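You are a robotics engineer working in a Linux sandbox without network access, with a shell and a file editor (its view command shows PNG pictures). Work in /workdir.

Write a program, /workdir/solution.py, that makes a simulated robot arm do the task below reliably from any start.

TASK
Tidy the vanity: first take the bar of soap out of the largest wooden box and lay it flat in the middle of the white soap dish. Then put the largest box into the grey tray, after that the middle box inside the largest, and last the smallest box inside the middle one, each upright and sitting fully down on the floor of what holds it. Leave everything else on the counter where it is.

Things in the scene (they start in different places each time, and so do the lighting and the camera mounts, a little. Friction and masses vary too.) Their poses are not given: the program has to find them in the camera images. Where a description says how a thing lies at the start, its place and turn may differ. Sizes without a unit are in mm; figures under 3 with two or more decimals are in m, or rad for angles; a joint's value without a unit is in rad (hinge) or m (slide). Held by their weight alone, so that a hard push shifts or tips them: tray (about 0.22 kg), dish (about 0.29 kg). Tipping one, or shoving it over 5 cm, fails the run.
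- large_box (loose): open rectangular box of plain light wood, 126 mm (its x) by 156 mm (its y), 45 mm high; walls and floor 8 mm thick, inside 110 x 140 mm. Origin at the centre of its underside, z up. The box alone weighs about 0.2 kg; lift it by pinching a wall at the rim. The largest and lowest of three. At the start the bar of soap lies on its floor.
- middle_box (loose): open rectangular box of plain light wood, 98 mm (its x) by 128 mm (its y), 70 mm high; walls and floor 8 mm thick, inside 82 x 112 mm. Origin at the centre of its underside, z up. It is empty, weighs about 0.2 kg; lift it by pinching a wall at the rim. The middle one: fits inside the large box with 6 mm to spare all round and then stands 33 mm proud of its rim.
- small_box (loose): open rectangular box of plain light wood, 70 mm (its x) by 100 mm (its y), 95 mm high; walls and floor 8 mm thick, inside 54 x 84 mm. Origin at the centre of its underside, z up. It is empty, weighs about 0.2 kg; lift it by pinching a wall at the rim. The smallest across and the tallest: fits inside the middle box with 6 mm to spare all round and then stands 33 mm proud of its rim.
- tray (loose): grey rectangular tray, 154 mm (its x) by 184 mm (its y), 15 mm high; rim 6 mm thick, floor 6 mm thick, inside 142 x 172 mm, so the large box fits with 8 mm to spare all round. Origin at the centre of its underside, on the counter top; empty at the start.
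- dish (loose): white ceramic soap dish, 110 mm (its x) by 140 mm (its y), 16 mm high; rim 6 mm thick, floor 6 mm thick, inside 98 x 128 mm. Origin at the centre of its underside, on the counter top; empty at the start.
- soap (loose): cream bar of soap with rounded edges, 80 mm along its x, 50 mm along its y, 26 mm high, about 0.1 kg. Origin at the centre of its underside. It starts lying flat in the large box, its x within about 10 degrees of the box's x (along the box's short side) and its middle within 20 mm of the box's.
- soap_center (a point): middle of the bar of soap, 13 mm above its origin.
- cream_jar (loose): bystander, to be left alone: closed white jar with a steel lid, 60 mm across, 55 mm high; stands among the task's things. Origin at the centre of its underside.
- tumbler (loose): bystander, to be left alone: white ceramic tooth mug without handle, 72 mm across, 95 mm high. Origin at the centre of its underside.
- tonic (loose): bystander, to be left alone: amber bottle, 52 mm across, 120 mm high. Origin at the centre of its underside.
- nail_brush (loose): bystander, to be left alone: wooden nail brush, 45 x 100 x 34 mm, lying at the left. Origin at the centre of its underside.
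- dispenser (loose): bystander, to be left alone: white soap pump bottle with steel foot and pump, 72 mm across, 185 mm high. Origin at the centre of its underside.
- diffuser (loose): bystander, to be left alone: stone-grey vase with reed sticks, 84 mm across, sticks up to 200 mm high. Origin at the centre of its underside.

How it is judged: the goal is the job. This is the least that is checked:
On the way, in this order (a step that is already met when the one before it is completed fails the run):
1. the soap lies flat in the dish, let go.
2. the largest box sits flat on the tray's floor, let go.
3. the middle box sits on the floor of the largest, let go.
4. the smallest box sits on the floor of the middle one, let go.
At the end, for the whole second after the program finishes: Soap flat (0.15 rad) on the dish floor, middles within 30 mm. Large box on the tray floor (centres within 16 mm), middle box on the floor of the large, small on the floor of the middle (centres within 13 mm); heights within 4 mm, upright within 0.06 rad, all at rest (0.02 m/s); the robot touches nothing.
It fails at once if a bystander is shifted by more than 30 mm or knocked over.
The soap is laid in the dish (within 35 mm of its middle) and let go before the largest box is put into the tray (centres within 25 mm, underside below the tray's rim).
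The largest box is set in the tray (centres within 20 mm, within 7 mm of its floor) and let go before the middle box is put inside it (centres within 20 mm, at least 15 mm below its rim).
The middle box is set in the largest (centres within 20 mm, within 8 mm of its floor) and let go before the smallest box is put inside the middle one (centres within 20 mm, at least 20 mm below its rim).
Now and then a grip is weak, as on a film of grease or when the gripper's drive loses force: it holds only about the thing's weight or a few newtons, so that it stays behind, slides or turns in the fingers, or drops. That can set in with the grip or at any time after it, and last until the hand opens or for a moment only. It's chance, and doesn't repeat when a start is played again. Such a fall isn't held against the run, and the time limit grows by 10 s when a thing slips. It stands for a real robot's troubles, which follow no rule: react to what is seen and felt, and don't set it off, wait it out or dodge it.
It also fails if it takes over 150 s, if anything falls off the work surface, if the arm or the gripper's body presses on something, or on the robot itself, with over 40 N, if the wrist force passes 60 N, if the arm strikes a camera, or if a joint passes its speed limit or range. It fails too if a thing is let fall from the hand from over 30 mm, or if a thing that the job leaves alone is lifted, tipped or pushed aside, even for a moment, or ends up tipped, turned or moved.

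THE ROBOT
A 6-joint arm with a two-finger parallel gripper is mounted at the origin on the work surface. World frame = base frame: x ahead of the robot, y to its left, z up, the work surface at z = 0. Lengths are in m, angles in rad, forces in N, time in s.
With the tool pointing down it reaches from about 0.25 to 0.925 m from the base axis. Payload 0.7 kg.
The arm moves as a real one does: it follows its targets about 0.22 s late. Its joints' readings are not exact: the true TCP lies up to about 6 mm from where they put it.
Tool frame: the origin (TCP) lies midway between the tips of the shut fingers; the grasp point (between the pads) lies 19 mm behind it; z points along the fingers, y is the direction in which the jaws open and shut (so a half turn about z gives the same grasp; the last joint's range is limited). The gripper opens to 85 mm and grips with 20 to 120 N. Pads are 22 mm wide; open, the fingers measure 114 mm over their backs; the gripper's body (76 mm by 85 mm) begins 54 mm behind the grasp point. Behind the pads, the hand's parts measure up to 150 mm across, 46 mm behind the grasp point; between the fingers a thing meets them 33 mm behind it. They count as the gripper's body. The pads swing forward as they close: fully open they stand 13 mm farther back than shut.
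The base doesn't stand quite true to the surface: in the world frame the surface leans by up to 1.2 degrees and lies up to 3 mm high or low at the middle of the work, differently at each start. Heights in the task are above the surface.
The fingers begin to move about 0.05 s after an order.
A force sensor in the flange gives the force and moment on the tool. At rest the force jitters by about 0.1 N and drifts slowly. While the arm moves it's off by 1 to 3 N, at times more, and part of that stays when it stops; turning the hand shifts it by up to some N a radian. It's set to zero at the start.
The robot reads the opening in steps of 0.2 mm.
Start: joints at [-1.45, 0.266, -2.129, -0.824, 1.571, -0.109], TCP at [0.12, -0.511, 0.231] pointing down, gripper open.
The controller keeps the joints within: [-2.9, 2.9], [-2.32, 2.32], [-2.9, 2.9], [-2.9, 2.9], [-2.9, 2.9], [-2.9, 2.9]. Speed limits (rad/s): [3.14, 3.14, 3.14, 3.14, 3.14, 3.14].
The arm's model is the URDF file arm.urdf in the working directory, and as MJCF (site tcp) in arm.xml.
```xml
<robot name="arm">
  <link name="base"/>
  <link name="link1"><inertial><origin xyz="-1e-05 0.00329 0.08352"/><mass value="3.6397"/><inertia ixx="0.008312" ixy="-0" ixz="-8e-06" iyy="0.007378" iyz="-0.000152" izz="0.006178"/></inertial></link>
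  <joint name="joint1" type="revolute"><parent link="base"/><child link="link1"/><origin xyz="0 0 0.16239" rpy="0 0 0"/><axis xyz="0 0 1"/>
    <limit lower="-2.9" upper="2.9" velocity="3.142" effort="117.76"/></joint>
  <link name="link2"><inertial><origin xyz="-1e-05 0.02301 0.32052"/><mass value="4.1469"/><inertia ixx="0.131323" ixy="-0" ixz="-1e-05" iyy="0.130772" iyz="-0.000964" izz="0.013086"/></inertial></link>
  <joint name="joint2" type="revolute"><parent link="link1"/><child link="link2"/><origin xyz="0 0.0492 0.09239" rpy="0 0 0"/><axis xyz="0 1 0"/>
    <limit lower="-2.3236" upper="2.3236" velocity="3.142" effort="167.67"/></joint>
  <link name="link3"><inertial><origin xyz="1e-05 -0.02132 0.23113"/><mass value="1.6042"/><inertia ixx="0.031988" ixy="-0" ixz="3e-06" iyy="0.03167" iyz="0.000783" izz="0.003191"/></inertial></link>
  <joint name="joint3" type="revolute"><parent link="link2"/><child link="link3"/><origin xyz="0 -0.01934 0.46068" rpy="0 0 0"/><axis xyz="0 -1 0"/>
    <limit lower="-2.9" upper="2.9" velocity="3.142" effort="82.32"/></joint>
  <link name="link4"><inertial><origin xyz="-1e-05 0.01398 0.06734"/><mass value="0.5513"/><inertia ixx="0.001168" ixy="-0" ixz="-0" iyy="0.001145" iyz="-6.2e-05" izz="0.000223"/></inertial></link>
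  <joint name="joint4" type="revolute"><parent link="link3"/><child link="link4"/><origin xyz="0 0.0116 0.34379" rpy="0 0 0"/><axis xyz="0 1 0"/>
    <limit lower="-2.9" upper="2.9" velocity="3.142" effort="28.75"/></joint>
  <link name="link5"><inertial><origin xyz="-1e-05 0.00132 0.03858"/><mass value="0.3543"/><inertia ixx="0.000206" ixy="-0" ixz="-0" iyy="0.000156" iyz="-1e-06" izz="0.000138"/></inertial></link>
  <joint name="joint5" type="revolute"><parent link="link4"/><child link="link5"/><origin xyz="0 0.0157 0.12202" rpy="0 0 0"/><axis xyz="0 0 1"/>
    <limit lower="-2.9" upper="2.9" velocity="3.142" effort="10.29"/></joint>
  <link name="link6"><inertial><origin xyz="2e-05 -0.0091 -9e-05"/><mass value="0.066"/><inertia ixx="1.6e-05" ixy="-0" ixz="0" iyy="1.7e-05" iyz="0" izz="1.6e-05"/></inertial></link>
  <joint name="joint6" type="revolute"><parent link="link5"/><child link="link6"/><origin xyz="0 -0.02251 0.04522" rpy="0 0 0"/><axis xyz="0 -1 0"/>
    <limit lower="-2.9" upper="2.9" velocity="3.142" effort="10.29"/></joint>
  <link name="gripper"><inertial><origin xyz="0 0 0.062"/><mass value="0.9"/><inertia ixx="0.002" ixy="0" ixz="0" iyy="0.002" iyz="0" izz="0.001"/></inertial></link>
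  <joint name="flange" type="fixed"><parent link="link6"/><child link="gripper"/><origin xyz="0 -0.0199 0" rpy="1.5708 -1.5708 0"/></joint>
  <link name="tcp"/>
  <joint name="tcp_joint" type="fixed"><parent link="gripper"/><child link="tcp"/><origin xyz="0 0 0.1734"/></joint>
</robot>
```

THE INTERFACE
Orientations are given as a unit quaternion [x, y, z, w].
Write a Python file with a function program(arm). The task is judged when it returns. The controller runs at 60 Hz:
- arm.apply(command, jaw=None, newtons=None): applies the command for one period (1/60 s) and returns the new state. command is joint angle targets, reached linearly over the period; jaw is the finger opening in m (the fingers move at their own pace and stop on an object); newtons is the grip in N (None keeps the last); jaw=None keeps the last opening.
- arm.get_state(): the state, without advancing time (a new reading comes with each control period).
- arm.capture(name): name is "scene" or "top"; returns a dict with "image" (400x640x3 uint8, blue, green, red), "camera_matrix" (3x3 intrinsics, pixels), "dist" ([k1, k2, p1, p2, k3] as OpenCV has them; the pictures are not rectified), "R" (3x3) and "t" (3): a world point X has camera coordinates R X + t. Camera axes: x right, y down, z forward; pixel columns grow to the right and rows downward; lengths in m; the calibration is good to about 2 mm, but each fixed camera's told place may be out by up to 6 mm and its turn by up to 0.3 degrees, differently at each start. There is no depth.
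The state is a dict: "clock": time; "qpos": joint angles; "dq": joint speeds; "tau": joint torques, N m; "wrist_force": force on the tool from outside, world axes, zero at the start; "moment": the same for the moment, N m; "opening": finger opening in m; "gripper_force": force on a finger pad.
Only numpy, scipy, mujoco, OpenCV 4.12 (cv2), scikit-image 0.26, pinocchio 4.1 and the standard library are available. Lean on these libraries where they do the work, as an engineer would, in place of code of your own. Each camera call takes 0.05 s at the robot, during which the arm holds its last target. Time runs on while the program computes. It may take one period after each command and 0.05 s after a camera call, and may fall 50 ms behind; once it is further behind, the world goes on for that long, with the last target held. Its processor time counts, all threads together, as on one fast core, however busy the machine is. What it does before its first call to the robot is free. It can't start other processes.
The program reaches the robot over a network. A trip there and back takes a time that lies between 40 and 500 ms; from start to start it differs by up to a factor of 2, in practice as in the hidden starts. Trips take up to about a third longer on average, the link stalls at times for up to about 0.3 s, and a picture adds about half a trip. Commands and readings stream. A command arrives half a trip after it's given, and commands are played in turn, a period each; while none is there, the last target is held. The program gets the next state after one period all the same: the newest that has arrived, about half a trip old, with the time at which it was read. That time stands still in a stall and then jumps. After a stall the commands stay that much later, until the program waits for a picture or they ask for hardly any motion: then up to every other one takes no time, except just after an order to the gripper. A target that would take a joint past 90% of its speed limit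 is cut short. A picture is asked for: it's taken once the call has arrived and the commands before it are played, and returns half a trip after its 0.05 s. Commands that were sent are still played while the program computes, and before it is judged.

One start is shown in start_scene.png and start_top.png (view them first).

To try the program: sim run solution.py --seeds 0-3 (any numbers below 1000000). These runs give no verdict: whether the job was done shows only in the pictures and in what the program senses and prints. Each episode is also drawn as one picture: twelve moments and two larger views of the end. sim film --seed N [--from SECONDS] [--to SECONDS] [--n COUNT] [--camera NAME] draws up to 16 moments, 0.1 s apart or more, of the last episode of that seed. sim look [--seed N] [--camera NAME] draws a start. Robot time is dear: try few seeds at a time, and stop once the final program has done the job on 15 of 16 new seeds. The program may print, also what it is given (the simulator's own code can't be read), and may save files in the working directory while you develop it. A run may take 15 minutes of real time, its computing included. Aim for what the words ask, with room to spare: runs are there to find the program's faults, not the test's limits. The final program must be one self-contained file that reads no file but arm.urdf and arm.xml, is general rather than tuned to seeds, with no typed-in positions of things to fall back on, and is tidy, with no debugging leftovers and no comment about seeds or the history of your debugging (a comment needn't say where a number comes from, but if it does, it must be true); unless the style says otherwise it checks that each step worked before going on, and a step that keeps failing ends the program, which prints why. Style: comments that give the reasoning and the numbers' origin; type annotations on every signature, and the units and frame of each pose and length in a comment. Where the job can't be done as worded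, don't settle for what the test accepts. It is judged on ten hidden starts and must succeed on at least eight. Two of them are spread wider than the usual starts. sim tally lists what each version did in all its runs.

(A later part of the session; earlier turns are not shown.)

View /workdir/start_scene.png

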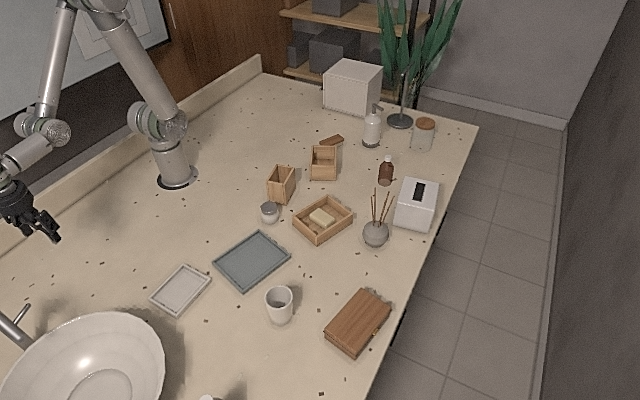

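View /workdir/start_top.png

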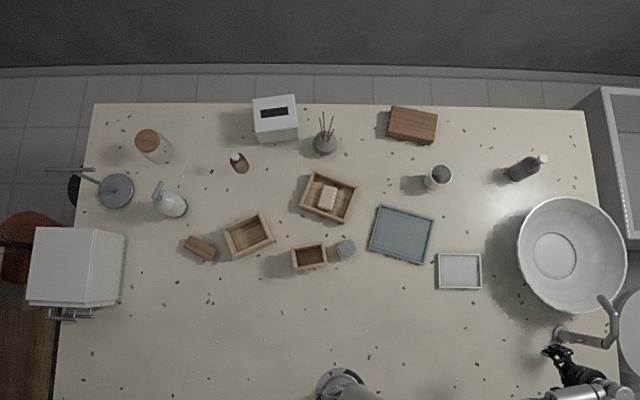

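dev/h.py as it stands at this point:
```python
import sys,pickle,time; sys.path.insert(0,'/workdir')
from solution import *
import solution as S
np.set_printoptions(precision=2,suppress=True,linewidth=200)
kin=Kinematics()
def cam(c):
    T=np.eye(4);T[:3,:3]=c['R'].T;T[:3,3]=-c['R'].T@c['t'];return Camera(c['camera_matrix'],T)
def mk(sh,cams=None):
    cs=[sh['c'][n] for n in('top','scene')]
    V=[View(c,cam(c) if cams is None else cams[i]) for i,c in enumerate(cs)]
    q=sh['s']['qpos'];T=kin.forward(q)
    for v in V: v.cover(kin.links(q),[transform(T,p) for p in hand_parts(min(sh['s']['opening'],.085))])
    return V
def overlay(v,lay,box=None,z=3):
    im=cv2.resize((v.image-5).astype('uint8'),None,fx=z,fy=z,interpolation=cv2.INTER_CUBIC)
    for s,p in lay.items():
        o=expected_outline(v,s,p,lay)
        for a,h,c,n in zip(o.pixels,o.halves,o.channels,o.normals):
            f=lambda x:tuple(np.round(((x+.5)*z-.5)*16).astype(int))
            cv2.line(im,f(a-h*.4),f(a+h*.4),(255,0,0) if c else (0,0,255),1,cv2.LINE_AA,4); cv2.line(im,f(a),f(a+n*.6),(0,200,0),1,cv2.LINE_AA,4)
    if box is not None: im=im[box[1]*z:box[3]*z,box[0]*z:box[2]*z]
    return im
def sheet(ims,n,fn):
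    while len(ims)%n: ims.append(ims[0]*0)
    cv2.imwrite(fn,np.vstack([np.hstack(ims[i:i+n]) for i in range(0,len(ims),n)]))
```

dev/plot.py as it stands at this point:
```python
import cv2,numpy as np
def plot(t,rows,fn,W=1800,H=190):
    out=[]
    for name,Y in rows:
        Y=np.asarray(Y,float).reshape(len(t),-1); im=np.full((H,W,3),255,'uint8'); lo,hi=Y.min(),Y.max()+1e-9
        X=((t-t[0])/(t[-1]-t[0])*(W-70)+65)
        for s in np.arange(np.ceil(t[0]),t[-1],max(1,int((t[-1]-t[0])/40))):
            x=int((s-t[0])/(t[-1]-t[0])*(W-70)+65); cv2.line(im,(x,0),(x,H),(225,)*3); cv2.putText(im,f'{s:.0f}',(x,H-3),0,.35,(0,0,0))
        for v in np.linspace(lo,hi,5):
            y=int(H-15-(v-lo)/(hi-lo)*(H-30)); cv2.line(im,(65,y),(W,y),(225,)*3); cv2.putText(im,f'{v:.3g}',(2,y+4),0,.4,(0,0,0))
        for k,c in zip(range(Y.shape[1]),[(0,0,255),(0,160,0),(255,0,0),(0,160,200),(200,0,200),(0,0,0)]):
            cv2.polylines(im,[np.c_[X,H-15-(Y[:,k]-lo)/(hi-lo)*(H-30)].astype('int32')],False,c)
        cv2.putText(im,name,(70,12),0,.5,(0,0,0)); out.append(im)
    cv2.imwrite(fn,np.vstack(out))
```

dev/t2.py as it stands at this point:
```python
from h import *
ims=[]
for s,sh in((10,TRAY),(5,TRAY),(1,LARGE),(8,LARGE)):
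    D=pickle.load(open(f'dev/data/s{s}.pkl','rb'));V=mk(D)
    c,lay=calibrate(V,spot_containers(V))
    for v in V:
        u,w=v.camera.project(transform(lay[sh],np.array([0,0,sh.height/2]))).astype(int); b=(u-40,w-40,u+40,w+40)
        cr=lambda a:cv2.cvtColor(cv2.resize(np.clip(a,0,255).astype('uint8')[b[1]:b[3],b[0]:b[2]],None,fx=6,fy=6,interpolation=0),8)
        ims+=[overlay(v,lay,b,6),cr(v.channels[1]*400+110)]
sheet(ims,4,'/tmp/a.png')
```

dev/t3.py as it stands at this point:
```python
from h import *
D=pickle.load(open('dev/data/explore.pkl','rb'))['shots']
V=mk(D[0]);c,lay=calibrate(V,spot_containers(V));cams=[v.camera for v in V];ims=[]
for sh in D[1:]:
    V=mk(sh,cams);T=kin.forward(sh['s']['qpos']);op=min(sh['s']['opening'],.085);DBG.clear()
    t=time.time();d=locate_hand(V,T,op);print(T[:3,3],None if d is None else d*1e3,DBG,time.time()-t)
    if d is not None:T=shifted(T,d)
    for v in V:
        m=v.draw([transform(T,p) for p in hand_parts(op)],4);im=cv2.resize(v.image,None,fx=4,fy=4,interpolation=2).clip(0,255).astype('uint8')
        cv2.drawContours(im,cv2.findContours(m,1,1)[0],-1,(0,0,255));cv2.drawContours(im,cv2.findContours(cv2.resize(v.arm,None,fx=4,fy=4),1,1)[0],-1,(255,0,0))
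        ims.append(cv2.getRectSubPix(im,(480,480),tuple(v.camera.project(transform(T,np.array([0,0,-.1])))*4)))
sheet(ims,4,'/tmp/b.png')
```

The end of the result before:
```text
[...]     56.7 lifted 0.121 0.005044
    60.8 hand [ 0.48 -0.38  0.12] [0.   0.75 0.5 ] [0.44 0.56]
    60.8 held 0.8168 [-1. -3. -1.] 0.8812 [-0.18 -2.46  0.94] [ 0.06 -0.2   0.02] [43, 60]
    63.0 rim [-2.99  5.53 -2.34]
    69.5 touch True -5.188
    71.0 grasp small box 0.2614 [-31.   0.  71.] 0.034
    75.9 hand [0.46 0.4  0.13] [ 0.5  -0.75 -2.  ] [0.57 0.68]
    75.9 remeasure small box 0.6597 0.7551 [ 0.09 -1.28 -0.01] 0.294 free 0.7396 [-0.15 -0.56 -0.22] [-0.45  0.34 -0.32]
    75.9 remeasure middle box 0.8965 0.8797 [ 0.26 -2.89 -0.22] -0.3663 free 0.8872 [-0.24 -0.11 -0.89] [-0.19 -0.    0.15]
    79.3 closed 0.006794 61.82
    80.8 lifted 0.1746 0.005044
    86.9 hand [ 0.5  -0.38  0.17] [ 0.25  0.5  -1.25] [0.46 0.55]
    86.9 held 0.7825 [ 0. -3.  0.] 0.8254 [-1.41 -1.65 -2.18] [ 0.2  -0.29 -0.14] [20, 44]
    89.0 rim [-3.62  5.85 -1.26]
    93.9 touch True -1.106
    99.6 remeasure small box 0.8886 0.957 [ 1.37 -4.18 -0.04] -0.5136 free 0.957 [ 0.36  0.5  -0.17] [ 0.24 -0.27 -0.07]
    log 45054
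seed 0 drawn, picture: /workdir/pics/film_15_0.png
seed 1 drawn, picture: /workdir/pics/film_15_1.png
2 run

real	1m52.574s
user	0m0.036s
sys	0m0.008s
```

View /workdir/pics/film_15_0.png

```bash
cd /workdir; cat > dev/pl.py <<'E'
from h import *
from plot import plot
R=pickle.load(open(f'dev/data/run_{sys.argv[1]}.pkl','rb'));L=R['log']
a,b=(float(sys.argv[2]),float(sys.argv[3])) if len(sys.argv)>2 else (0,1e3)
L=[l for l in L if a<=l[3]['clock']<=b]
g=lambda k:np.array([l[3][k] for l in L]);t=g('clock')
P=np.array([kin.forward(l[0])[:3,3] for l in L]);Q=np.array([kin.forward(q)[:3,3] for q in g('qpos')])
plot(t,[('xy',Q[:,:2]),('z',np.c_[P[:,2],Q[:,2]]),('F',g('wrist_force')),('M',g('moment')),('open',g('opening')),('gf',g('gripper_force'))],'/tmp/a.png',H=220)
E
cat > dev/shots.py <<'E'
from h import *
R=pickle.load(open(f'dev/data/run_{sys.argv[1]}.pkl','rb'));L=R['log'];ims=[]
idx=[int(x) for x in sys.argv[2].split(',')] if len(sys.argv)>2 else range(1,len(R['shots'])//2)
for k in idx:
  for i,n,c,_ in R['shots'][2*k:2*k+2]:
    T=kin.forward(L[i-1][0]);uv=cv2.projectPoints((T[:3,3]+[.02,0,-.01])[None],cv2.Rodrigues(c['R'])[0],c['t'],c['camera_matrix'],c['dist'])[0].ravel()
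    im=cv2.resize(cv2.getRectSubPix(c['image'],(130,130),tuple(np.round(uv)+.5)),None,fx=3,fy=3,interpolation=2);cv2.putText(im,f"{k}: {L[i-1][3]['clock']:.0f}s",(3,15),0,.5,(0,0,255));ims.append(im)
sheet(ims,6 if len(ims)>8 else 4,'/tmp/b.png')
E
python dev/pl.py 1d54c; python dev/shots.py 1d54c
```

View /tmp/a.png

View /tmp/b.png

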